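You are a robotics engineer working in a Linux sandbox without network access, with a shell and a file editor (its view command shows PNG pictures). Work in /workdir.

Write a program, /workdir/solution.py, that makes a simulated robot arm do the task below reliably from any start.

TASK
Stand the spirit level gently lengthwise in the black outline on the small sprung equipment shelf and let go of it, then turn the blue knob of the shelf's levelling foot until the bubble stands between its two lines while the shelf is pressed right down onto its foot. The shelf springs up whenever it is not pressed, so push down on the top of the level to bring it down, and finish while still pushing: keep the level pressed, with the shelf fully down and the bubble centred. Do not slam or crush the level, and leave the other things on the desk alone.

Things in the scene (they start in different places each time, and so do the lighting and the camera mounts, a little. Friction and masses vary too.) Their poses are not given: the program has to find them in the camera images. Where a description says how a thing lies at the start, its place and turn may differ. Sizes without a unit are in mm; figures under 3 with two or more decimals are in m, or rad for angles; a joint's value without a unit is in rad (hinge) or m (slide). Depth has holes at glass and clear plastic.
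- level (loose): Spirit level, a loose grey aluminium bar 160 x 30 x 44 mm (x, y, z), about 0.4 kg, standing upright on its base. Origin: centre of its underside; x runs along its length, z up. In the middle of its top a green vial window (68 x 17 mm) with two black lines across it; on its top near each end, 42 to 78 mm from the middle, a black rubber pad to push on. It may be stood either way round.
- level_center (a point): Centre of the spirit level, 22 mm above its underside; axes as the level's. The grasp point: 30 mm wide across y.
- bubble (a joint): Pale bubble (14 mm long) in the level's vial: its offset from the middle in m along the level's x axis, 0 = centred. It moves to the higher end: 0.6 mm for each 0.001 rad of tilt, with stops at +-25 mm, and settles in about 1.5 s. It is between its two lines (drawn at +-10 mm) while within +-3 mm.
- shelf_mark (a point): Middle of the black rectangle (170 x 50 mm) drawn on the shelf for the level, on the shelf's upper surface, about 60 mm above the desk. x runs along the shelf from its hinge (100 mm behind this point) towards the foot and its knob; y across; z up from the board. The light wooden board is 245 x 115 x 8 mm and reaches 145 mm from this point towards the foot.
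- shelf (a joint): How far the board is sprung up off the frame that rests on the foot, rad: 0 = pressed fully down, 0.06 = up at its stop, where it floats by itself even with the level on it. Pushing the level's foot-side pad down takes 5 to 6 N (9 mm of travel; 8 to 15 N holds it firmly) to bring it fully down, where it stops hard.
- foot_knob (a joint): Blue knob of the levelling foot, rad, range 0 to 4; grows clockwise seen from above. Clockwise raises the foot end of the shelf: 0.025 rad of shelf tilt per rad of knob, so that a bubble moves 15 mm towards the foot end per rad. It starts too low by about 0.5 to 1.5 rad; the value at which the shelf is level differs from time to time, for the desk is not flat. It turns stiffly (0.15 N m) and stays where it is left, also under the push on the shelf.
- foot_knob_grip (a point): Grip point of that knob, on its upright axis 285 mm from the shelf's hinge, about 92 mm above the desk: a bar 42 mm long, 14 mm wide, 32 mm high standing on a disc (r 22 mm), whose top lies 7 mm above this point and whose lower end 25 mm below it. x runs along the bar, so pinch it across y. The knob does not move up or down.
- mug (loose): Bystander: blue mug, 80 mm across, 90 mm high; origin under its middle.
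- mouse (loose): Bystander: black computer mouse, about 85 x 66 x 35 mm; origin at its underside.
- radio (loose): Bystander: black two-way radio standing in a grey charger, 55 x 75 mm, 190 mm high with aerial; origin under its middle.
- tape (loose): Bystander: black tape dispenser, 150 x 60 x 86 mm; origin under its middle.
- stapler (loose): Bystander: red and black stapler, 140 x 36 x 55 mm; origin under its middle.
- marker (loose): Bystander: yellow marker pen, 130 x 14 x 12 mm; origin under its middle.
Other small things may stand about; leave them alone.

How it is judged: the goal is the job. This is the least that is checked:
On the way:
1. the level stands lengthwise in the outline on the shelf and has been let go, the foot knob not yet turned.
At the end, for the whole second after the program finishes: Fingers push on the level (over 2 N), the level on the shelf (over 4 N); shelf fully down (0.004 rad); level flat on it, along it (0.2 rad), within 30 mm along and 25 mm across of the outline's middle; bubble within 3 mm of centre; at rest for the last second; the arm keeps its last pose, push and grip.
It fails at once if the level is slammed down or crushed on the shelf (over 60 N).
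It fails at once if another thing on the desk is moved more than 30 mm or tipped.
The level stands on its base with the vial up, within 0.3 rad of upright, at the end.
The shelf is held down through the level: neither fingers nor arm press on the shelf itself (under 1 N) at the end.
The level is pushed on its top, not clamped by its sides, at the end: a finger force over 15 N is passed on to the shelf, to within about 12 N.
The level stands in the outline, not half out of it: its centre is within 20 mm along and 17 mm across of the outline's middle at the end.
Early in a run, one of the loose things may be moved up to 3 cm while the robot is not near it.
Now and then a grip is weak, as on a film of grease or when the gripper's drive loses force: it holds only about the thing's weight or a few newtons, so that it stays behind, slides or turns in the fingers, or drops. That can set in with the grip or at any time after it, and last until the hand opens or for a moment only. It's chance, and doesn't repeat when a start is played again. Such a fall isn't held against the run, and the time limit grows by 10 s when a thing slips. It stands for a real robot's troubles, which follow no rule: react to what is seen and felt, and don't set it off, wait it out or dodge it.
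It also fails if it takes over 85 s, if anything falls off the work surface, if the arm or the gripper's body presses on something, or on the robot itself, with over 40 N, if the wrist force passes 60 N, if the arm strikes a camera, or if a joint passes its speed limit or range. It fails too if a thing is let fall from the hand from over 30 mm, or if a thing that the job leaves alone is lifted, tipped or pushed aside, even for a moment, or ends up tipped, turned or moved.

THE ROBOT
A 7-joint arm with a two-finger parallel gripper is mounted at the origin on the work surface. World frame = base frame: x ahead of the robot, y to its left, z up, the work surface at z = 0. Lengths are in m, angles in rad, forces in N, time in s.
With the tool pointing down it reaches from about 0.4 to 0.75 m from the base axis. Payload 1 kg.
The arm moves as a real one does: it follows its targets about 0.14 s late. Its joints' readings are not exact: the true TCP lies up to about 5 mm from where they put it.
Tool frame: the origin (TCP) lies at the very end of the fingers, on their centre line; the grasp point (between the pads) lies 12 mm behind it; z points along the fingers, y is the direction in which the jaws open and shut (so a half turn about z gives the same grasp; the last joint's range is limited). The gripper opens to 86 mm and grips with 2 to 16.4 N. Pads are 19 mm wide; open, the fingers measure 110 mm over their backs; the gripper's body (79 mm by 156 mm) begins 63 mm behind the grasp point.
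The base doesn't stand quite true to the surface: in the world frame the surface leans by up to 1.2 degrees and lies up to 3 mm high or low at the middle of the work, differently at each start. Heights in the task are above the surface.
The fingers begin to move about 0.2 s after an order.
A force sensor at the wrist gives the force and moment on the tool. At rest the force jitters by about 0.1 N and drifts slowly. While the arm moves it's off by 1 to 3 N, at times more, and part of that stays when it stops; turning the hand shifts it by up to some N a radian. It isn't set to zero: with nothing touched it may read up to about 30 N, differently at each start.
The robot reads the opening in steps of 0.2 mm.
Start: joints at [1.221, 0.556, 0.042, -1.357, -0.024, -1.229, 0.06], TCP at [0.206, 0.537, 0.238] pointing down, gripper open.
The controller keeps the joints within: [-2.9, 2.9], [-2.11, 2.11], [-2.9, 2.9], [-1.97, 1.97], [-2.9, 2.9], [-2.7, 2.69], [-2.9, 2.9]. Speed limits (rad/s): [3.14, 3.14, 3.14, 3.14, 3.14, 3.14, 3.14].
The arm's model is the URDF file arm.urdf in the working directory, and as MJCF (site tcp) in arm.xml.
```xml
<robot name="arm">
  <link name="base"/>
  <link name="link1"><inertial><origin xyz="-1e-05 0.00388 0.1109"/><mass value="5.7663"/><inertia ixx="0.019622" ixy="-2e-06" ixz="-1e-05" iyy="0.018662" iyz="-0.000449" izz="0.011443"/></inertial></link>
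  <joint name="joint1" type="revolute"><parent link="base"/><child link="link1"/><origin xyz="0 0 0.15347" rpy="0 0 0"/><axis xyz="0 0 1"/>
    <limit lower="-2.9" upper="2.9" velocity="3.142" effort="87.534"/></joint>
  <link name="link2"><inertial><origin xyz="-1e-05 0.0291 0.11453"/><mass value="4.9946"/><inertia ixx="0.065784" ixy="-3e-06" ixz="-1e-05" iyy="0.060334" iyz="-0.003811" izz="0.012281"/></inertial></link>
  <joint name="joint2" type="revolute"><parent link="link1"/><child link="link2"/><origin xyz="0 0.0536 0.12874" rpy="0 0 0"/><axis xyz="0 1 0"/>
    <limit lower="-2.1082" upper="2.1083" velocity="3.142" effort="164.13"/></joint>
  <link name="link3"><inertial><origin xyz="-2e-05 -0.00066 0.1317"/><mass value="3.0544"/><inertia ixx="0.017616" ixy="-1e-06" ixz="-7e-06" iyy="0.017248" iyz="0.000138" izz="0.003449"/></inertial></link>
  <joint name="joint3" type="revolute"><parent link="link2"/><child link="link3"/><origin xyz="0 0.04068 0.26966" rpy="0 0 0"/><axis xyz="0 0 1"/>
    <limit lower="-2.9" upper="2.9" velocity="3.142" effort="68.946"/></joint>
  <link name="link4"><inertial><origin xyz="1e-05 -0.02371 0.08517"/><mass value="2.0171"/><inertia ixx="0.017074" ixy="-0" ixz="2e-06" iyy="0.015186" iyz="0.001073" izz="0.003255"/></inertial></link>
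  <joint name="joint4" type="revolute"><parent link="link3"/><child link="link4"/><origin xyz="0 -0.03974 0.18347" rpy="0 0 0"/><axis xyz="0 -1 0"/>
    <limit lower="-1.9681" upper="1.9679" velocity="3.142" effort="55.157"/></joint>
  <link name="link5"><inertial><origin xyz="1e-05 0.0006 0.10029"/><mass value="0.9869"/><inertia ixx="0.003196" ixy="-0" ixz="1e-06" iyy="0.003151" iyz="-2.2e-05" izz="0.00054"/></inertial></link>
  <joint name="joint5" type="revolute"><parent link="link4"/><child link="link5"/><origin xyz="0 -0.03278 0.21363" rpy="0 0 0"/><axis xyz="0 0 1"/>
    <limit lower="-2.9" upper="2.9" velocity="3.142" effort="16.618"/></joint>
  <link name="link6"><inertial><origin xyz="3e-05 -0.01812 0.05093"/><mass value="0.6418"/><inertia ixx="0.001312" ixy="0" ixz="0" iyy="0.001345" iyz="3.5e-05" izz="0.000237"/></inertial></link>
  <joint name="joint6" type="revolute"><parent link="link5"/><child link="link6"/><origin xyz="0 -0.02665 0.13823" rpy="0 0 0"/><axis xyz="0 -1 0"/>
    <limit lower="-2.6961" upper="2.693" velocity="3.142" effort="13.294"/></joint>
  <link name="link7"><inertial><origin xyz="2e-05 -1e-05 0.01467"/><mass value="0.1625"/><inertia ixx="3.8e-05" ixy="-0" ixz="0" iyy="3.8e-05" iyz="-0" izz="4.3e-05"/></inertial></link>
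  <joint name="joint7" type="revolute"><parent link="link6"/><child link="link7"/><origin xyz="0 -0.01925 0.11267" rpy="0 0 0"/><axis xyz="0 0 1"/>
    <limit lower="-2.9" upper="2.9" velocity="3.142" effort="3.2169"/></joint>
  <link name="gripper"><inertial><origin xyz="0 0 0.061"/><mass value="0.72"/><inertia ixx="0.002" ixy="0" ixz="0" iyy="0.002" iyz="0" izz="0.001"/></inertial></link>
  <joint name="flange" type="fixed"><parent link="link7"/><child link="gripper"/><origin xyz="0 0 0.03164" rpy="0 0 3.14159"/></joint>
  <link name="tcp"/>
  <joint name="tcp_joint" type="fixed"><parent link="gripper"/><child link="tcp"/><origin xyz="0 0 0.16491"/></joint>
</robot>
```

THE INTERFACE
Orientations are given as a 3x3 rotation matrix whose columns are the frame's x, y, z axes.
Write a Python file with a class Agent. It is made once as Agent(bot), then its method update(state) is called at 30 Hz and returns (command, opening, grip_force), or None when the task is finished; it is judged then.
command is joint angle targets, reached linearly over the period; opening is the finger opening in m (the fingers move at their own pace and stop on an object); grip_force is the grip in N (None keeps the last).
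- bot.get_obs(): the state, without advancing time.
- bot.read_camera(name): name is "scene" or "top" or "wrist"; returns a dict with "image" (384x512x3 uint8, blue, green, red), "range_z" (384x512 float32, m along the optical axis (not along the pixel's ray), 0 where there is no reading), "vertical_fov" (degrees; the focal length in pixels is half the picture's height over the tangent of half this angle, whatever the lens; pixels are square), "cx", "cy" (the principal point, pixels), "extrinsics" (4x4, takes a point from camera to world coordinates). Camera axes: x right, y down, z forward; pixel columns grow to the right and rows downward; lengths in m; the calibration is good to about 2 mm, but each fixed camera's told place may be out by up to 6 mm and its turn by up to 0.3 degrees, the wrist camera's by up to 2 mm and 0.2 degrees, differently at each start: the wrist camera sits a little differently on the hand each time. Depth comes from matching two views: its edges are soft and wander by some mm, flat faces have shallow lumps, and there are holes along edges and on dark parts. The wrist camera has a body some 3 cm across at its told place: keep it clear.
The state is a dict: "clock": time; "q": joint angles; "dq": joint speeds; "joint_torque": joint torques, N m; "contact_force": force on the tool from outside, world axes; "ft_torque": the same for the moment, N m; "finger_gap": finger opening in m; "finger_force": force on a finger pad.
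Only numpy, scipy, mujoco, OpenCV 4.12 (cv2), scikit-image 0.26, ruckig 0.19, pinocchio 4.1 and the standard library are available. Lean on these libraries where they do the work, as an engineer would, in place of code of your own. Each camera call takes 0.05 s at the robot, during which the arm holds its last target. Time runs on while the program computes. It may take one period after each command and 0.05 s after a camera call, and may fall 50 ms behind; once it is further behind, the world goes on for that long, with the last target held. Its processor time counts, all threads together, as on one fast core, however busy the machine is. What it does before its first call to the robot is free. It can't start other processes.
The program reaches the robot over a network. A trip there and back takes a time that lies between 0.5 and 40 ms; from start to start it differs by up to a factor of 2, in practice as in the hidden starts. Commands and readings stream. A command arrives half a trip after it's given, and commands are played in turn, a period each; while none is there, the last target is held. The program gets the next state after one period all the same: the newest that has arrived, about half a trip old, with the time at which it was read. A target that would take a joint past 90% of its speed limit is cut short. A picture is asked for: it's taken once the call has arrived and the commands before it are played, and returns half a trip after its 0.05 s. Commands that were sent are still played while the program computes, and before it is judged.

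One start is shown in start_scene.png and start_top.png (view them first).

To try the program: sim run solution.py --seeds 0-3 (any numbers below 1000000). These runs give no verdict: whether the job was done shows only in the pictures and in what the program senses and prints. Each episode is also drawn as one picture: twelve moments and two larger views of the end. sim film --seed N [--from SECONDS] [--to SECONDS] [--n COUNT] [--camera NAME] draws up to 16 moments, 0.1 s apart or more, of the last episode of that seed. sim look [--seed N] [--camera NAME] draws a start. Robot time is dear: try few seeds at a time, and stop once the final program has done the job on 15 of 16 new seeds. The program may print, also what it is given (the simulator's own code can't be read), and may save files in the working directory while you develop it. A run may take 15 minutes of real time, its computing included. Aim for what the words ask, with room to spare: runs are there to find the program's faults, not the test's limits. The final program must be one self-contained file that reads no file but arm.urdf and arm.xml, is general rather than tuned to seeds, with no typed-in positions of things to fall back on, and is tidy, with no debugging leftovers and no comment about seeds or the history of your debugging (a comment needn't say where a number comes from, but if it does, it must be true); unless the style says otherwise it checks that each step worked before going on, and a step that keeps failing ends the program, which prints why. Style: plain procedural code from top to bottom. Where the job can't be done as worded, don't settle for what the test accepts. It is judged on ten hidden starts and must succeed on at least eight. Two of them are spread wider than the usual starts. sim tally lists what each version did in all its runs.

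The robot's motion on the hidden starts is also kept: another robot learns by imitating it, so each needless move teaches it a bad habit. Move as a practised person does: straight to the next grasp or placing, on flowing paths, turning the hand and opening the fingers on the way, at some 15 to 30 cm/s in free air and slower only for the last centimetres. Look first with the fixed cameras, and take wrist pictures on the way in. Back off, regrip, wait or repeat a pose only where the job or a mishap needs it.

View /workdir/start_scene.png

View /workdir/start_top.png

```bash
cd /workdir; ls -la; cat arm.xml; sim --help; nproc
```

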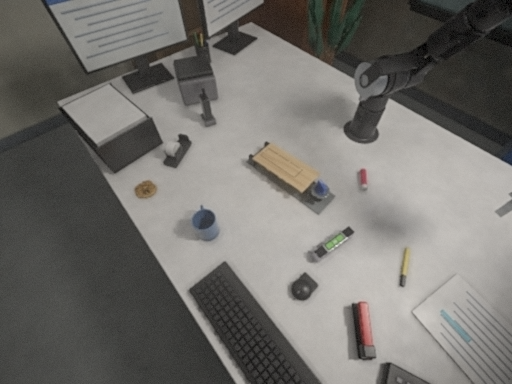

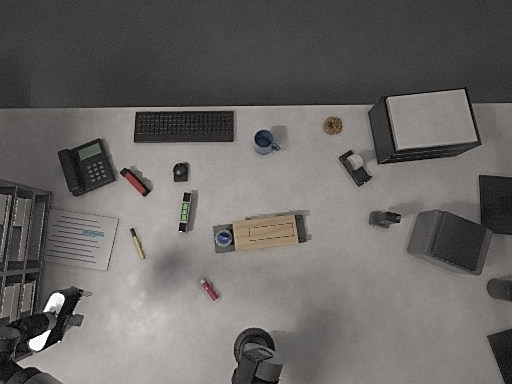

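```text
total 572
drwxr-xr-x  3 agent agent   4096 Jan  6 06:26 .
drwxr-xr-x 23 root  root    4096 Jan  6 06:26 ..
-rw-r--r--  1 agent agent   3485 Jan  1  1970 arm.urdf
-rw-r--r--  1 agent agent   2420 Jan  1  1970 arm.xml
drwxr-xr-x  2 agent agent   4096 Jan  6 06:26 pics
-rw-r--r--  1 agent agent 271809 Jan  1  1970 start_scene.png
-rw-r--r--  1 agent agent 290233 Jan  1  1970 start_top.png
<mujoco model="arm">
  <compiler angle="radian" eulerseq="XYZ"/>
  <worldbody>
    <body name="link1" pos="0 0 0.15347" euler="0 0 0">
      <joint name="joint1" axis="0 0 1" range="-2.9 2.9" armature="1.2"/>
      <inertial pos="-1e-05 0.00388 0.1109" mass="5.7663" fullinertia="0.019622 0.018662 0.011443 -2e-06 -1e-05 -0.000449"/>
      <body name="link2" pos="0 0.0536 0.12874" euler="0 0 0">
        <joint name="joint2" axis="0 1 0" range="-2.1082 2.1083" armature="2.99"/>
        <inertial pos="-1e-05 0.0291 0.11453" mass="4.9946" fullinertia="0.065784 0.060334 0.012281 -3e-06 -1e-05 -0.003811"/>
        <body name="link3" pos="0 0.04068 0.26966" euler="0 0 0">
          <joint name="joint3" axis="0 0 1" range="-2.9 2.9" armature="0.602"/>
          <inertial pos="-2e-05 -0.00066 0.1317" mass="3.0544" fullinertia="0.017616 0.017248 0.003449 -1e-06 -7e-06 0.000138"/>
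          <body name="link4" pos="0 -0.03974 0.18347" euler="0 0 0">
            <joint name="joint4" axis="0 -1 0" range="-1.9681 1.9679" armature="0.567"/>
            <inertial pos="1e-05 -0.02371 0.08517" mass="2.0171" fullinertia="0.017074 0.015186 0.003255 -0 2e-06 0.001073"/>
            <body name="link5" pos="0 -0.03278 0.21363" euler="0 0 0">
              <joint name="joint5" axis="0 0 1" range="-2.9 2.9" armature="0.107"/>
              <inertial pos="1e-05 0.0006 0.10029" mass="0.9869" fullinertia="0.003196 0.003151 0.00054 -0 1e-06 -2.2e-05"/>
              <body name="link6" pos="0 -0.02665 0.13823" euler="0 0 0">
                <joint name="joint6" axis="0 -1 0" range="-2.6961 2.693" armature="0.075"/>
                <inertial pos="3e-05 -0.01812 0.05093" mass="0.6418" fullinertia="0.001312 0.001345 0.000237 0 0 3.5e-05"/>
                <body name="link7" pos="0 -0.01925 0.11267" euler="0 0 0">
                  <joint name="joint7" axis="0 0 1" range="-2.9 2.9" armature="0.00458"/>
                  <inertial pos="2e-05 -1e-05 0.01467" mass="0.1625" fullinertia="3.8e-05 3.8e-05 4.3e-05 -0 0 -0"/>
                  <body name="gripper" pos="0 0 0.03164" euler="0 0 3.14159">
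                    <inertial pos="0 0 0.061" mass="0.72" diaginertia="0.002 0.002 0.001"/>
                    <site name="tcp" pos="0 0 0.16491"/>
                  </body>
                </body>
              </body>
            </body>
          </body>
        </body>
      </body>
    </body>
  </worldbody>
</mujoco>usage: sim [-h] {run,look,film,tally} ...

positional arguments:
  {run,look,film,tally}

options:
  -h, --help            show this help message and exit
4
```

```bash
cd /workdir; for c in run look film tally; do sim $c --help; done; mkdir -p d
cat > cap.py <<'E'
import numpy as np, pickle, os, glob
class Agent:
    def __init__(s,bot):
        s.bot=bot
    def update(s,st):
        n=len(glob.glob('d/cap*.pkl'))
        d={c:s.bot.read_camera(c) for c in ('scene','top','wrist')}
        d['st']=st
        pickle.dump(d,open(f'd/cap{n}.pkl','wb'))
        if n==0:
            print(st)
            for c in ('scene','top','wrist'): print(c,{k:v for k,v in d[c].items() if k not in('image','range_z')})
        return None
E
sim run cap.py --seeds 0-0; ls d pics
```

```text
usage: sim run [-h] [--seeds SEEDS] [--film] program

positional arguments:
  program

options:
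  -h, --help     show this help message and exit
  --seeds SEEDS
  --film
usage: sim look [-h] [--seed SEED] [--camera CAMERA]

options:
  -h, --help       show this help message and exit
  --seed SEED
  --camera CAMERA
usage: sim film [-h] [--seed SEED] [--from START] [--to STOP] [--n N]
                [--camera CAMERA]

options:
  -h, --help       show this help message and exit
  --seed SEED
  --from START
  --to STOP
  --n N
  --camera CAMERA
usage: sim tally [-h] [program]

positional arguments:
  program

options:
  -h, --help  show this help message and exit
seed 0: ran (1.53 s)
  peaks (forces smoothed over 0.04 s; joint_speed as a share of its limit): {'wrist_N': 0.15, 'joint_speed': 0.0}
  printed:
    {'clock': 0.0, 'q': array([ 1.22054545,  0.5558739 ,  0.04354089, -1.3571447 , -0.02162468,
           -1.22933636,  0.06030486]), 'dq': array([-6.17806792e-03, -7.54563264e-04, -3.95173403e-03,  1.45157764e-03,
           -1.33930027e-03,  2.36230109e-03,  2.35182785e-05]), 'joint_torque': array([-5.54320369e-02, -4.01760087e+01, -1.75602207e+00,  1.25554679e+01,
           -6.28894005e-01, -8.34824309e-02,  3.65888992e-03]), 'contact_force': array([  8.87009068,  17.28367571, -28.96516974]), 'ft_torque': array([ 0.41030493, -0.53148995, -0.19292798]), 'finger_force': 0.0, 'finger_gap': 0.08549}
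    scene {'vertical_fov': 73.45066489781595, 'cx': 254.0665116222647, 'cy': 186.8764471529118, 'extrinsics': array([[-0.7685097 ,  0.5476846 , -0.33080874,  0.90254131],
           [ 0.63966045,  0.66982526, -0.37705255,  0.33627676],
           [ 0.01507817, -0.50137381, -0.86509939,  0.87359128],
           [ 0.        ,  0.        ,  0.        ,  1.        ]])}
    top {'vertical_fov': 66.30747272135245, 'cx': 253.35416431585378, 'cy': 190.62015313810215, 'extrinsics': array([[-0.00729059, -0.98126435,  0.19252822,  0.39275478],
           [-0.99992946,  0.0089593 ,  0.00779815, -0.03584098],
           [-0.00937697, -0.19245778, -0.98126045,  1.20491421],
           [ 0.        ,  0.        ,  0.        ,  1.        ]])}
    wrist {'vertical_fov': 52.931188488296094, 'cx': 256.25719946050583, 'cy': 183.0797364271001, 'extrinsics': array([[ 0.93354682, -0.34492875, -0.09754229,  0.23291029],
           [-0.35844681, -0.90019079, -0.24733062,  0.60194823],
           [-0.00249523,  0.26585843, -0.96400885,  0.3837786 ],
           [ 0.        ,  0.        ,  0.        ,  1.        ]])}
1 run
d:
cap0.pkl

pics:
```

```bash
cd /workdir; sim run cap.py --seeds 1-11 | grep -c ran; ls pics d
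cat > v.py <<'E'
import pickle,cv2,numpy as np
ims=[pickle.load(open(f'd/cap{i}.pkl','rb')) for i in range(12)]
for c in('top','scene'):
    cv2.imwrite(f'd/{c}.png',np.vstack([np.hstack([ims[r*3+k][c]['image'] for k in range(3)]) for r in range(4)]))
cv2.imwrite('d/w.png',np.hstack([ims[0]['wrist']['image'],cv2.applyColorMap((ims[0]['wrist']['range_z']*500).clip(0,255).astype('u1'),2)]))
E
python3 v.py
```

View /workdir/d/top.png

View /workdir/d/scene.png

View /workdir/d/w.png

```text
11
d:
cap0.pkl
cap1.pkl
cap2.pkl
cap3.pkl

pics:
Traceback (most recent call last):
  File "/workdir/v.py", line 2, in <module>
    ims=[pickle.load(open(f'd/cap{i}.pkl','rb')) for i in range(12)]
                     ~~~~^^^^^^^^^^^^^^^^^^^^^^
FileNotFoundError: [Errno 2] No such file or directory: 'd/cap4.pkl'
```

```text
The path /workdir/d/top.png does not exist. Please provide a valid path.
```

```text
The path /workdir/d/scene.png does not exist. Please provide a valid path.
```

```text
The path /workdir/d/w.png does not exist. Please provide a valid path.
```

```bash
cd /workdir; rm d/cap*; cat > cap.py <<'E'
import numpy as np, pickle
class Agent:
    def __init__(s,bot):
        s.bot=bot
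    def update(s,st):
        d={c:s.bot.read_camera(c) for c in ('scene','top','wrist')}
        d['st']=st
        n=int(abs(d['top']['extrinsics'][0,3])*1e7)
        pickle.dump(d,open(f'd/cap{n}.pkl','wb'))
        print('file',n)
        return None
E
sim run cap.py --seeds 0-11 > d/log; python3 - <<'E'
import re,os
t=open('d/log').read()
for s,n in re.findall(r'seed (\d+):.*?file (\d+)',t,re.S): os.rename(f'd/cap{n}.pkl',f'd/cap{s}.pkl')
E
ls d; python3 v.py
```

View /workdir/d/top.png

View /workdir/d/scene.png

View /workdir/d/w.png

```text
cap0.pkl
cap1.pkl
cap10.pkl
cap11.pkl
cap2.pkl
cap3.pkl
cap4.pkl
cap5.pkl
cap6.pkl
cap7.pkl
cap8.pkl
cap9.pkl
log
```

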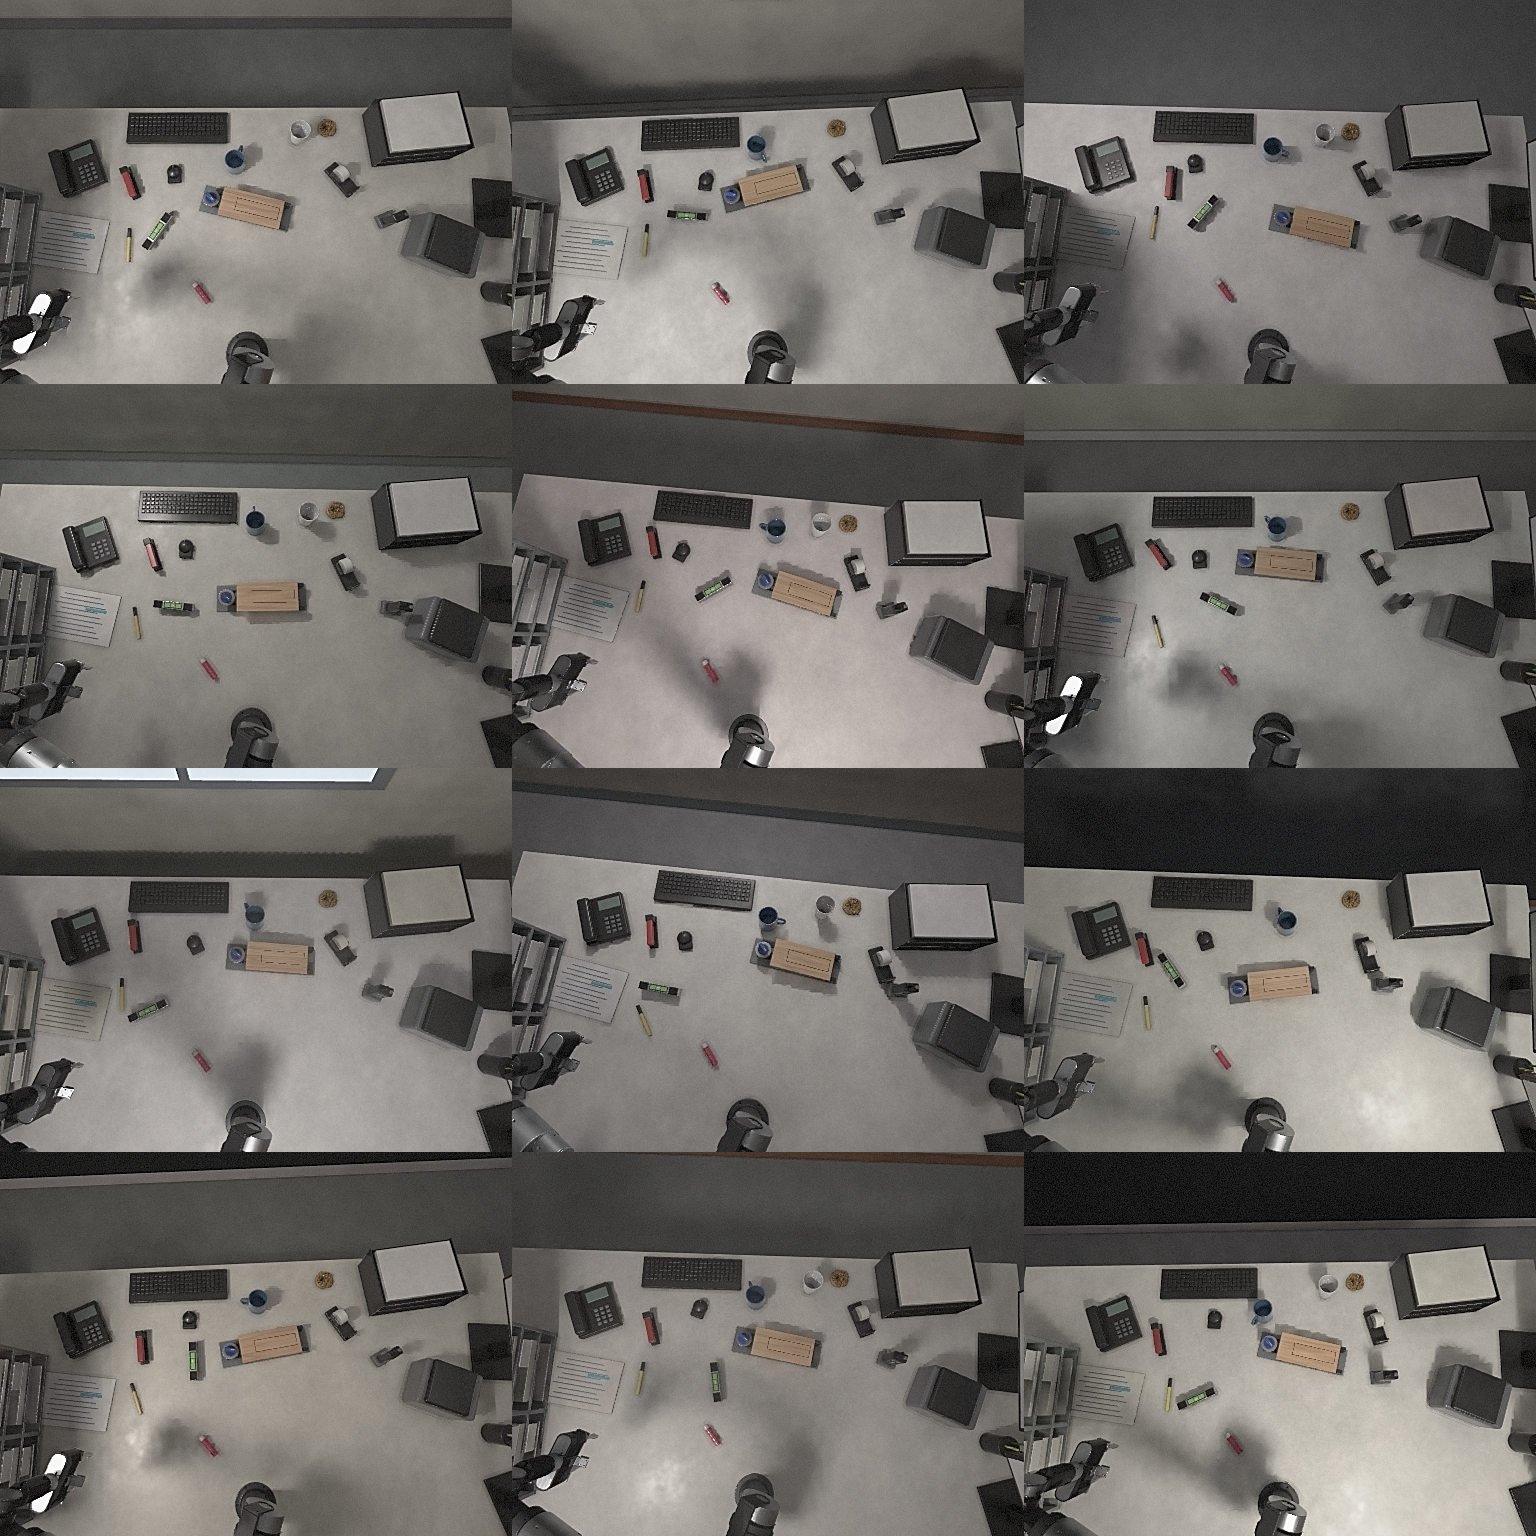

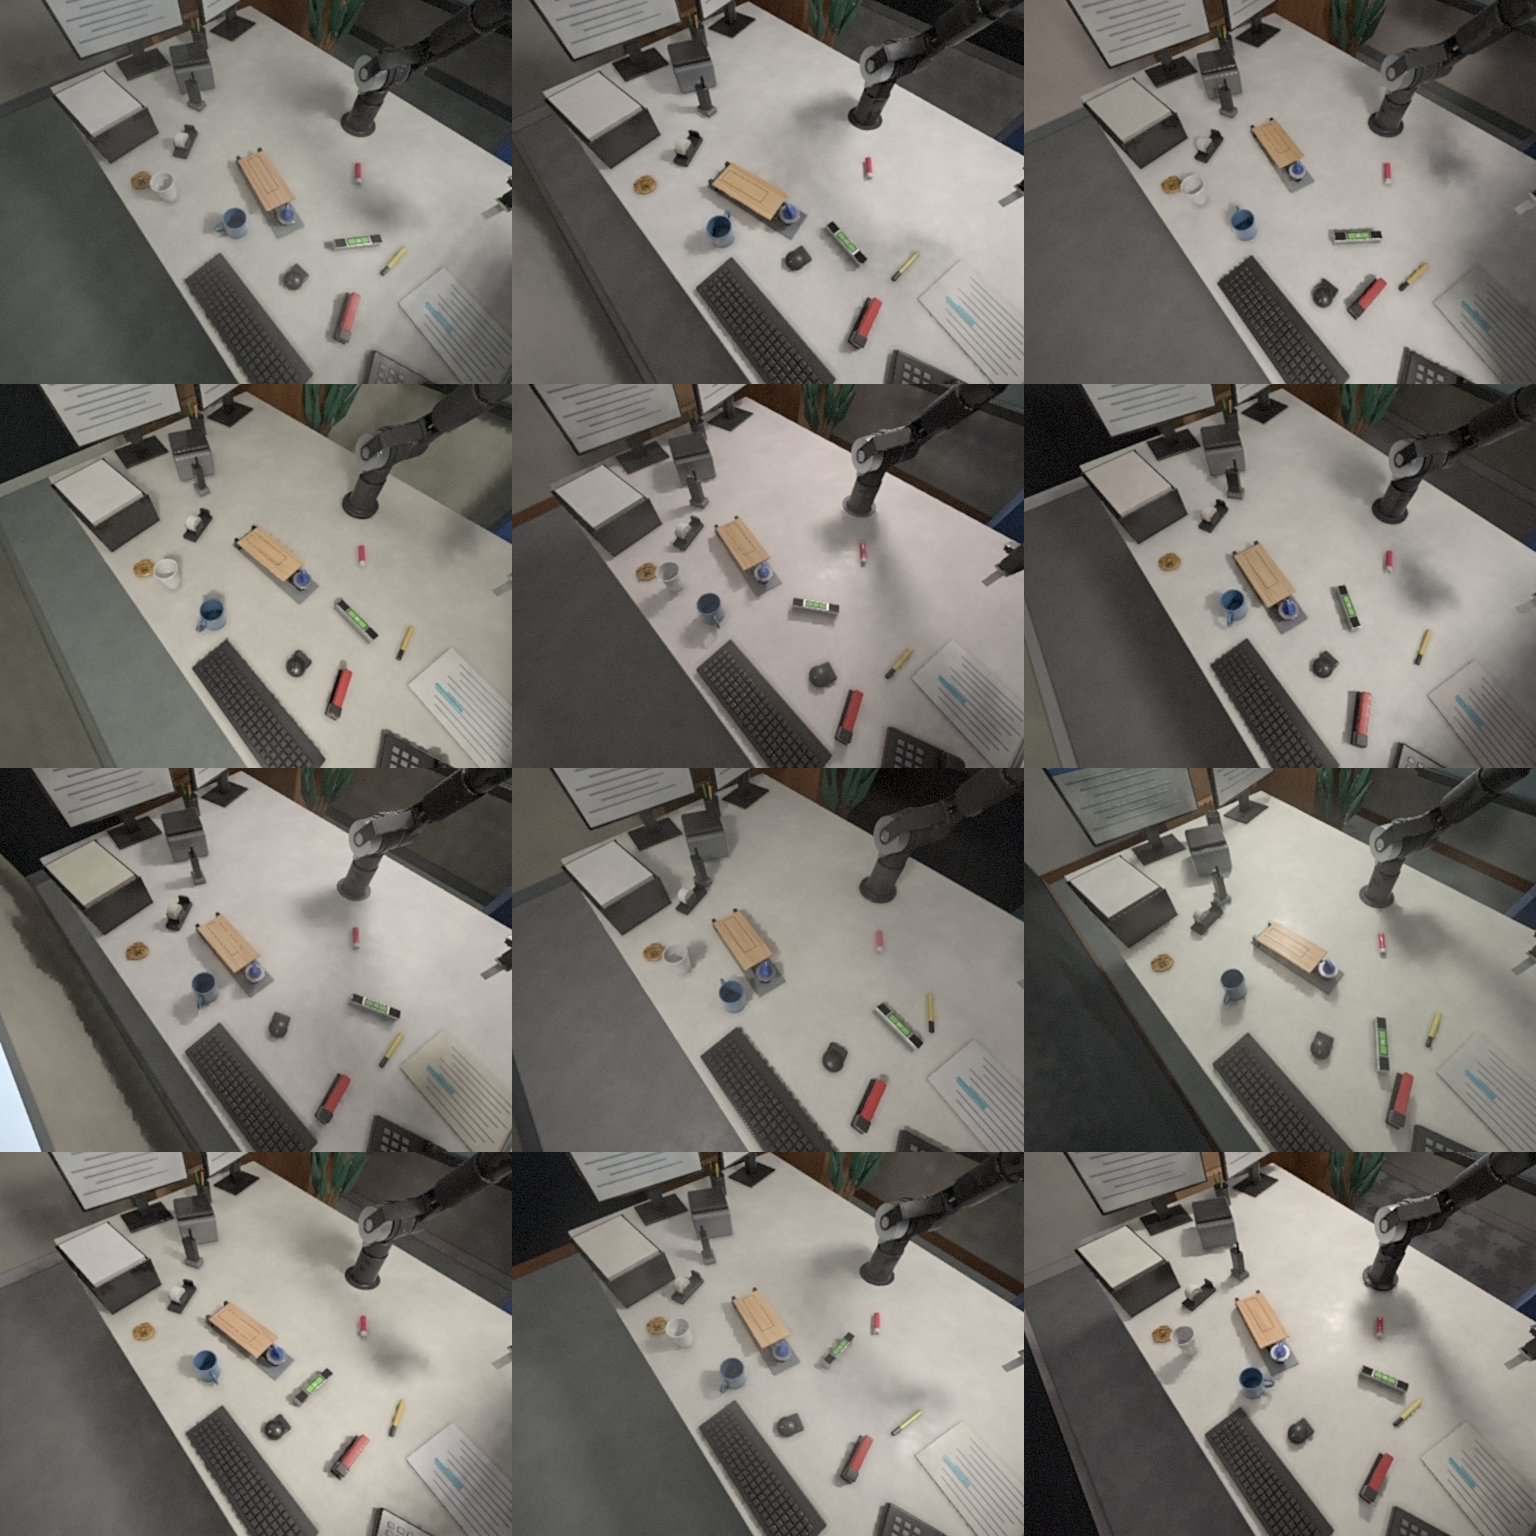

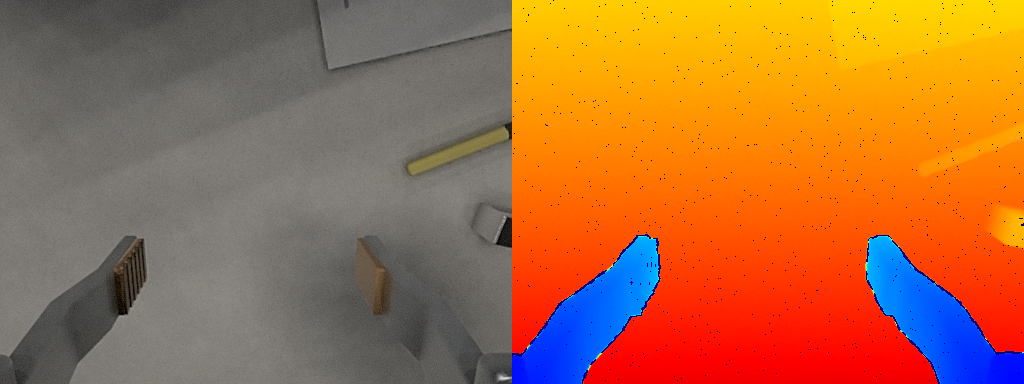

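```bash
cd /workdir; cat > u.py <<'E'
import pickle,cv2,numpy as np,mujoco
np.set_printoptions(precision=4,suppress=True,linewidth=160)
m=mujoco.MjModel.from_xml_path('arm.xml');dd=mujoco.MjData(m)
def fk(q):
    dd.qpos[:]=q;mujoco.mj_kinematics(m,dd);T=np.eye(4);T[:3,:3]=dd.site_xmat[0].reshape(3,3);T[:3,3]=dd.site_xpos[0];return T
def cloud(c):
    f=192/np.tan(np.radians(c['vertical_fov'])/2);v,u=np.mgrid[:384,:512];z=c['range_z']
    P=np.stack([(u-c['cx'])/f*z,(v-c['cy'])/f*z,z],-1);E=c['extrinsics'];return P@E[:3,:3].T+E[:3,3]
E
cat > v2.py <<'E'
from u import *
ims=[pickle.load(open(f'd/cap{i}.pkl','rb')) for i in range(12)]
for d in ims[:4]:
    T=fk(d['st']['q']);print(np.linalg.inv(T)@d['wrist']['extrinsics'], d['wrist']['vertical_fov'])
print(T)
rows=[]
for i in (0,8,11):
  r=[]
  for c,(x,y) in(('top',(130,150)),('scene',(200,130))):
    d=ims[i][c];P=cloud(d)
    h=cv2.applyColorMap(((P[...,2]+.02)*2000).clip(0,255).astype('u1'),cv2.COLORMAP_TURBO);h[d['range_z']==0]=0
    r.append(np.vstack([cv2.resize(a[y:y+130,x:x+200],None,fx=3,fy=3,interpolation=cv2.INTER_NEAREST) for a in(d['image'],h)]))
  rows.append(np.hstack(r))
cv2.imwrite('d/z.png',np.vstack(rows[:2]))
d=ims[0];P=cloud(d['wrist']);T=fk(d['st']['q']);Q=(P-T[:3,3])@T[:3,:3]
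k=(d['wrist']['range_z']>0)&(d['wrist']['range_z']<.2)
Q=Q[k]
for z in np.arange(0.005,-0.08,-.005):
    s=Q[(Q[:,2]<z)&(Q[:,2]>z-.005)&(Q[:,1]>0)]
    if len(s):print(round(z,3),np.percentile(s,[2,98],axis=0)[:,:2].T.ravel())
E
python3 v2.py
```

View /workdir/d/z.png

```text
[[-0.0003 -0.9641 -0.2655  0.0704]
 [ 1.     -0.0003  0.      0.0025]
 [-0.0001 -0.2655  0.9641 -0.1456]
 [ 0.      0.      0.      1.    ]] 52.931188488296094
[[-0.0006 -0.9644 -0.2646  0.0706]
 [ 1.     -0.0006  0.0001  0.0027]
 [-0.0003 -0.2646  0.9644 -0.146 ]
 [ 0.      0.      0.      1.    ]] 52.931188488296094
[[-0.0004 -0.9641 -0.2657  0.0704]
 [ 1.     -0.0004  0.      0.0025]
 [-0.0001 -0.2657  0.9641 -0.1456]
 [ 0.      0.      0.      1.    ]] 52.931188488296094
[[-0.0002 -0.9641 -0.2655  0.0704]
 [ 1.     -0.0002 -0.      0.0024]
 [-0.0001 -0.2655  0.9641 -0.1456]
 [ 0.      0.      0.      1.    ]] 52.931188488296094
[[ 0.3588  0.9334 -0.0023  0.2055]
 [ 0.9334 -0.3588  0.0005  0.537 ]
 [-0.0004 -0.0023 -1.      0.2382]
 [ 0.      0.      0.      1.    ]]
0.005 [-0.0342  0.0069  0.0445  0.0703]
0.0 [-0.0272  0.0092  0.0427  0.0613]
-0.005 [-0.0109  0.0098  0.0423  0.051 ]
-0.01 [-0.0203  0.0096  0.0423  0.0576]
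-0.015 [-0.0148  0.0096  0.0424  0.0554]
-0.02 [-0.0183  0.0096  0.0423  0.0546]
-0.025 [-0.009   0.0096  0.0424  0.0506]
-0.03 [-0.0094  0.0098  0.0436  0.0607]
-0.035 [-0.0098  0.0097  0.0455  0.0536]
-0.04 [-0.0104  0.0098  0.0463  0.0559]
-0.045 [-0.0087  0.0098  0.0477  0.0563]
-0.05 [-0.0081  0.0097  0.0487  0.0572]
-0.055 [-0.0079  0.01    0.0484  0.0553]
-0.06 [-0.0065  0.01    0.0477  0.055 ]
-0.065 [-0.0024  0.01    0.047   0.0545]
-0.07 [0.002  0.0103 0.0466 0.0531]
-0.075 [0.006  0.0149 0.0459 0.0502]
```

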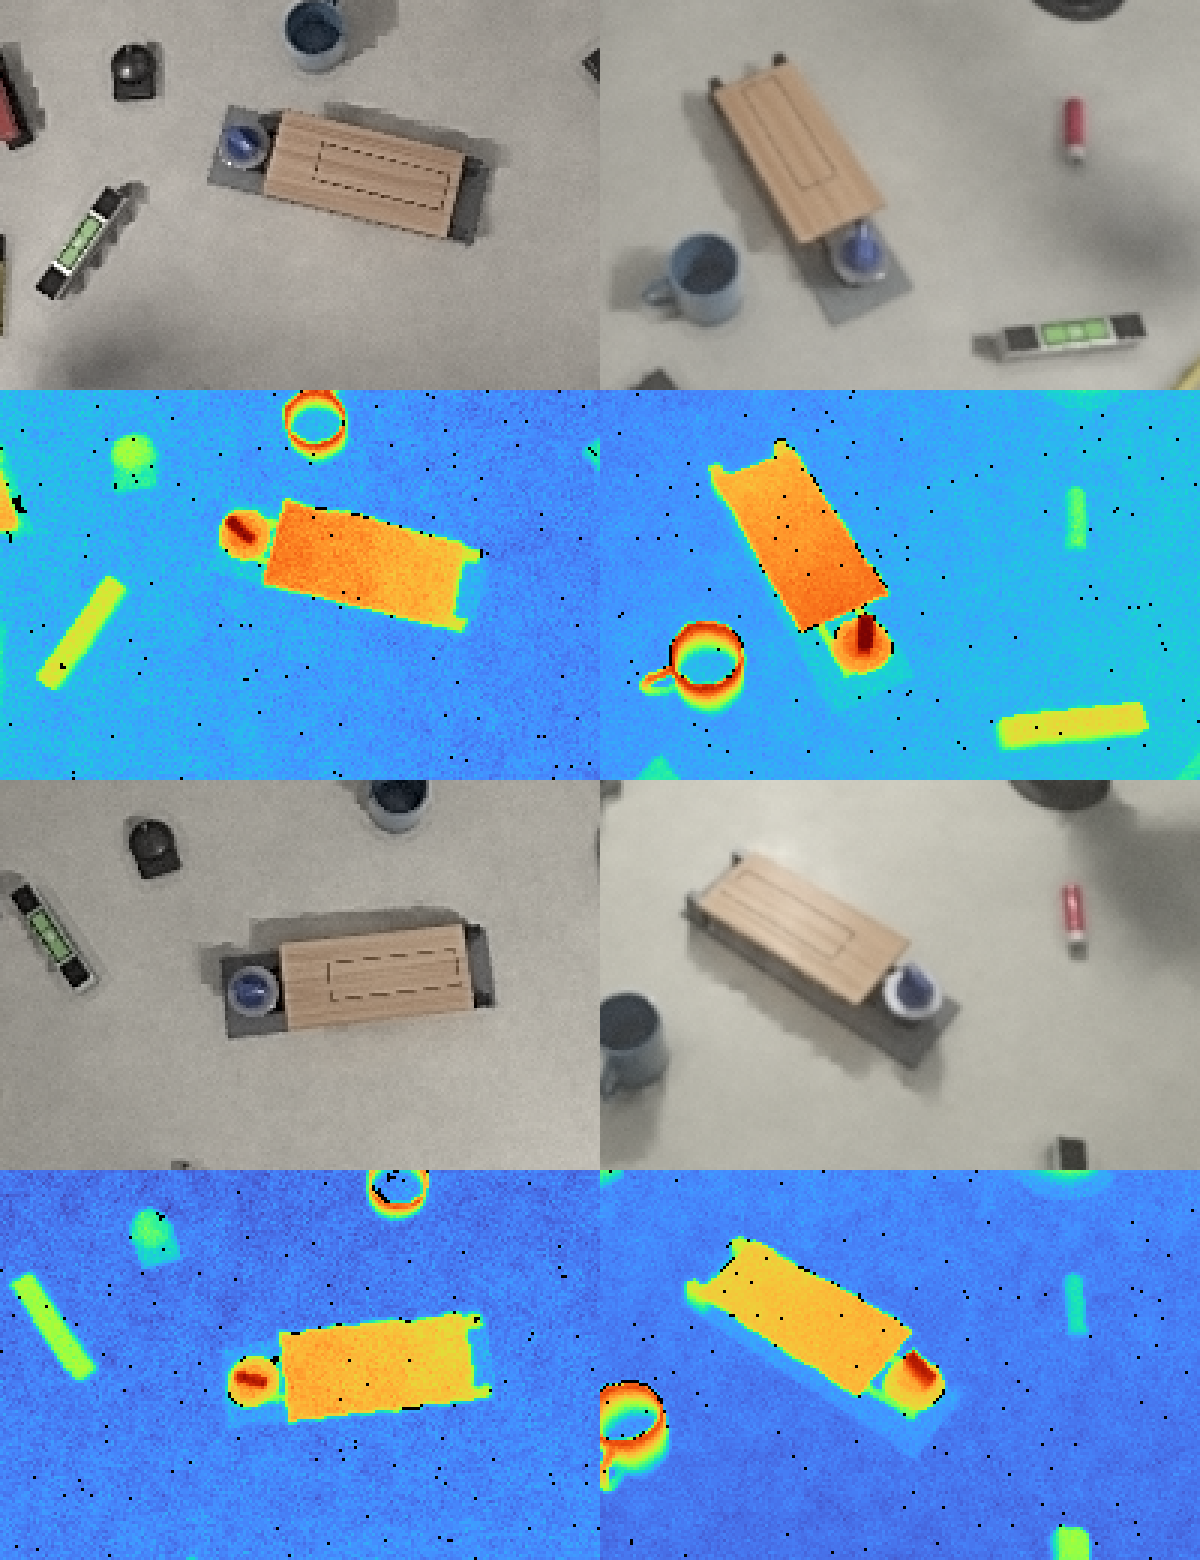

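```bash
cd /workdir; cat > v3.py <<'E'
from u import *
from scipy.optimize import least_squares
for i in range(12):
  D=pickle.load(open(f'd/cap{i}.pkl','rb'))
  for c in('top','scene'):
    d=D[c];P=cloud(d);im=d['image'].astype(float);s=im.sum(2)+1
    ws=(d['range_z']>0)&(P[...,0]>.2)&(P[...,0]<.8)&(abs(P[...,1])<.55)
    Q=P[ws];k=abs(Q[:,2])<.02
    for t in(.008,.004,.004):
        co=np.linalg.lstsq(np.c_[Q[k,:2],np.ones(k.sum())],Q[k,2],rcond=None)[0];k=abs(Q[:,2]-Q[:,:2]@co[:2]-co[2])<t
    h=P[...,2]-P[...,:2]@co[:2]-co[2]
    g=(im[...,1]-np.maximum(im[...,0],im[...,2]))/s;w=(im[...,2]-im[...,0])/s
    G=ws&(g>.03)&(h>.03)&(h<.06);W=ws&(w>.07)&(h>.045)&(h<.085)&(im[...,1]/s>.29);B=ws&(w<-.1)&(h>.093)&(h<.11)
    print(i,c,co,G.sum(),np.median(P[G],0),np.median(g[G]).round(2),np.median(h[G]).round(4),'|',W.sum(),np.median(P[W],0),np.percentile(w[W],[5,50]),np.percentile(h[W],[5,95]),'|',B.sum(),np.median(P[B],0),'desk',np.median(w[ws]).round(3),np.median(g[ws]).round(3))
for z in(.01,.08,.14):
  for r in(.36,.38,.4,.42,.44,.46,.75,.8):
    def f(q):
        T=fk(q);return np.r_[T[:3,3]-[r,0,z],.3*T[:2,2],.3*T[0,0],1e-4*q[2]]
    L=np.array([2.85,2.06,2.85,1.94,2.85,2.6,2.85])
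    o=least_squares(f,[0,.55,0.05,-1.36,0,-1.2,1.5],bounds=(-L,L));print(z,r,o.x,np.linalg.norm(o.fun).round(4))
E
python3 v3.py
```

```text
0 top [-0.0007  0.0128  0.0063] 107 [0.4654 0.354  0.0538] 0.05 0.0433 | 1820 [ 0.5501 -0.0173  0.0701] [0.0852 0.1143] [0.0547 0.0706] | 20 [0.5915 0.1439 0.1042] desk 0.025 -0.01
0 scene [-0.0051  0.0146  0.0102] 155 [0.4554 0.3527 0.0567] 0.06 0.0436 | 1807 [0.5472 0.0009 0.0721] [0.0882 0.1228] [0.052 0.07 ] | 36 [0.585  0.1467 0.1074] desk 0.02 -0.004
1 top [-0.018   0.0038  0.0075] 118 [0.5322 0.3138 0.0412] 0.06 0.0421 | 1644 [ 0.6388 -0.0317  0.0585] [0.086  0.1202] [0.0552 0.0678] | 25 [0.6043 0.1277 0.0942] desk 0.016 -0.007
1 scene [-0.0161  0.0016  0.0063] 160 [0.5398 0.3047 0.0421] 0.06 0.0439 | 2073 [ 0.6451 -0.0285  0.0591] [0.0993 0.1435] [0.0542 0.0674] | 38 [0.6116 0.1265 0.0934] desk 0.017 -0.008
2 top [ 0.0063  0.0144 -0.0014] 98 [0.5332 0.274  0.049 ] 0.05 0.0432 | 1814 [ 0.4798 -0.203   0.0626] [0.0886 0.1272] [0.0545 0.07  ] | 22 [ 0.5147 -0.044   0.0994] desk 0.014 -0.01
2 scene [ 0.0033  0.0187 -0.0058] 170 [0.5241 0.278  0.0438] 0.07 0.0425 | 1285 [ 0.4756 -0.1842  0.0561] [0.0983 0.158 ] [0.0523 0.0691] | 17 [ 0.5098 -0.0332  0.0913] desk 0.021 -0.01
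3 top [ 0.0194  0.0019 -0.014 ] 108 [0.4675 0.3256 0.0386] 0.06 0.0429 | 1858 [ 0.512  -0.0523  0.0591] [0.0811 0.1144] [0.0521 0.0691] | 24 [0.5042 0.1087 0.0945] desk 0.023 -0.009
3 scene [ 0.0207  0.0037 -0.0151] 179 [0.4677 0.329  0.0382] 0.07 0.0424 | 1694 [ 0.5122 -0.0403  0.0591] [0.1021 0.1444] [0.0541 0.0682] | 28 [0.5059 0.1182 0.093 ] desk 0.033 -0.009
4 top [-0.0134 -0.0037  0.0056] 104 [0.5448 0.2047 0.0391] 0.05 0.0415 | 1743 [ 0.5583 -0.1664  0.0632] [0.0809 0.117 ] [0.055  0.0706] | 23 [ 0.5937 -0.0036  0.0945] desk 0.024 -0.017
4 scene [-0.0146 -0.003   0.0136] 89 [0.5445 0.2047 0.0482] 0.05 0.0432 | 1461 [ 0.5656 -0.1513  0.0703] [0.0923 0.133 ] [0.0549 0.07  ] | 22 [0.6026 0.0021 0.1021] desk 0.028 -0.018
5 top [-0.0005  0.0175 -0.0047] 111 [0.4988 0.2143 0.0415] 0.06 0.0426 | 1618 [ 0.6574 -0.0563  0.0584] [0.0771 0.1067] [0.0569 0.0699] | 25 [0.6761 0.1063 0.0937] desk 0.015 -0.005
5 scene [-0.0031  0.0151  0.003 ] 167 [0.4989 0.2117 0.0473] 0.07 0.0426 | 2035 [ 0.6632 -0.0376  0.0647] [0.0922 0.1296] [0.0507 0.0697] | 35 [0.6769 0.1101 0.1004] desk 0.022 -0.008
6 top [-0.0133 -0.0009  0.0133] 109 [0.413  0.3881 0.0503] 0.05 0.0427 | 1666 [ 0.627  -0.118   0.0686] [0.0755 0.1013] [0.0566 0.0686] | 10 [0.6393 0.0417 0.0998] desk 0.016 -0.009
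6 scene [-0.0125  0.0034  0.0108] 120 [0.4185 0.3939 0.0504] 0.05 0.0434 | 1751 [ 0.6373 -0.1034  0.0663] [0.0914 0.1277] [0.0545 0.068 ] | 23 [0.6476 0.0538 0.1006] desk 0.023 -0.011
7 top [ 0.0127  0.0153 -0.0027] 115 [0.4494 0.4072 0.0524] 0.06 0.0431 | 1691 [ 0.6251 -0.1478  0.067 ] [0.0817 0.112 ] [0.0563 0.0701] | 20 [0.6475 0.014  0.1042] desk 0.017 -0.009
7 scene [0.0058 0.017  0.0006] 209 [0.4496 0.4133 0.0534] 0.07 0.0429 | 1763 [ 0.6264 -0.1306  0.0665] [0.1022 0.1404] [0.0557 0.0692] | 26 [0.6491 0.0197 0.1028] desk 0.027 -0.01
8 top [-0.0076 -0.0016  0.0046] 122 [0.5638 0.3937 0.0433] 0.06 0.0435 | 1791 [ 0.5164 -0.0383  0.0644] [0.0824 0.1098] [0.0557 0.0692] | 21 [0.4951 0.119  0.0972] desk 0.024 -0.007
8 scene [-0.0049 -0.0057  0.0024] 222 [0.5674 0.3951 0.0403] 0.07 0.0431 | 1481 [ 0.5311 -0.0087  0.0641] [0.0716 0.0836] [0.0536 0.0679] | 1 [0.5027 0.1264 0.0935] desk 0.025 -0.004
9 top [-0.0128 -0.0076  0.0068] 101 [0.5686 0.2338 0.0398] 0.05 0.0421 | 1708 [ 0.6198 -0.0825  0.0628] [0.0874 0.1215] [0.0541 0.0693] | 15 [0.6016 0.0787 0.0948] desk 0.034 -0.013
9 scene [-0.0118 -0.0034  0.0057] 162 [0.5571 0.2337 0.0412] 0.07 0.0429 | 1868 [ 0.611  -0.0635  0.0622] [0.0958 0.1339] [0.0508 0.068 ] | 28 [0.5903 0.0854 0.096 ] desk 0.03 -0.01
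10 top [-0.015   0.0114  0.0118] 102 [0.4346 0.1677 0.0503] 0.05 0.043 | 1702 [ 0.5835 -0.098   0.0658] [0.0816 0.1128] [0.0548 0.0709] | 19 [0.6129 0.0622 0.1002] desk 0.024 -0.012
10 scene [-0.0106  0.0088  0.0085] 116 [0.4371 0.1736 0.0493] 0.06 0.0439 | 1720 [ 0.5889 -0.0785  0.0662] [0.0873 0.1268] [0.0528 0.0708] | 29 [0.6168 0.0706 0.0998] desk 0.024 -0.008
11 top [ 0.0047 -0.0077 -0.0056] 122 [0.3915 0.3247 0.038 ] 0.06 0.0442 | 1742 [ 0.5707 -0.1272  0.0624] [0.0872 0.127 ] [0.053  0.0706] | 25 [0.6097 0.0331 0.0946] desk 0.027 -0.009
11 scene [ 0.005  -0.0078 -0.0049] 144 [0.3952 0.3237 0.0375] 0.06 0.043 | 1568 [ 0.5799 -0.1142  0.0639] [0.0992 0.1396] [0.0529 0.0703] | 27 [0.6196 0.037  0.0955] desk 0.029 -0.012
0.01 0.36 [ 0.6749  1.5005 -1.3953 -1.94    1.5674 -1.3822  0.3122] 0.0003
0.01 0.38 [ 0.5375  0.9649 -0.7837 -1.9379  1.0634 -0.726   0.6605] 0.0001
0.01 0.4 [ 0.4143  0.8428 -0.5484 -1.9342  0.7773 -0.5882  0.913 ] 0.0001
0.01 0.42 [ 0.302   0.7765 -0.3636 -1.9322  0.5196 -0.5259  1.1483] 0.0
0.01 0.44 [ 0.193   0.7358 -0.1995 -1.9308  0.2804 -0.5015  1.3677] 0.0
0.01 0.46 [ 0.1225  0.7269 -0.1005 -1.9074  0.136  -0.5138  1.4995] 0.0
0.01 0.75 [ 0.0322  1.1976  0.0001 -0.7462 -0.0001 -1.1979  1.603 ] 0.0
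0.01 0.8 [ 0.0302  1.4314  0.     -0.2132 -0.     -1.497   1.601 ] 0.0
0.08 0.36 [ 0.6681  0.9221 -1.01   -1.9392  1.0238 -0.911   0.6843] 0.0001
0.08 0.38 [ 0.5432  0.7436 -0.7249 -1.9362  0.7252 -0.7433  0.958 ] 0.0001
0.08 0.4 [ 0.4171  0.657  -0.5144 -1.9326  0.4982 -0.6801  1.167 ] 0.0001
0.08 0.42 [ 0.2872  0.6033 -0.3226 -1.9303  0.2999 -0.6544  1.3488] 0.0
0.08 0.44 [ 0.1528  0.5693 -0.1355 -1.9292  0.1205 -0.6508  1.5132] 0.0
0.08 0.46 [ 0.0916  0.5758 -0.0546 -1.8944  0.0477 -0.6727  1.5793] 0.0
0.08 0.75 [ 0.0322  1.1256  0.     -0.6983 -0.     -1.3177  1.603 ] 0.0
0.08 0.8 [ 0.0047  1.3556  0.3707 -0.1211 -0.3638 -1.673   1.6195] 0.0
0.14 0.36 [ 0.6316  0.6112 -0.8033 -1.9367  0.5861 -0.8432  1.0827] 0.0001
0.14 0.38 [ 0.4882  0.5216 -0.5772 -1.9334  0.3895 -0.7983  1.266 ] 0.0001
0.14 0.4 [ 0.333   0.4658 -0.3626 -1.9322  0.2278 -0.783   1.4142] 0.0
0.14 0.42 [ 0.1738  0.432  -0.1535 -1.9321  0.0907 -0.7841  1.5407] 0.0
0.14 0.44 [ 0.0981  0.4401 -0.0577 -1.9007  0.0342 -0.8017  1.5929] 0.0
0.14 0.46 [ 0.0535  0.4603 -0.0014 -1.8573  0.0008 -0.824   1.6225] 0.0
0.14 0.75 [ 0.0322  1.0845  0.     -0.6138 -0.     -1.4433  1.603 ] 0.0
0.14 0.8 [-0.1447  1.2221  1.145  -0.3014 -1.0668 -1.7834  1.7063] 0.0001
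```

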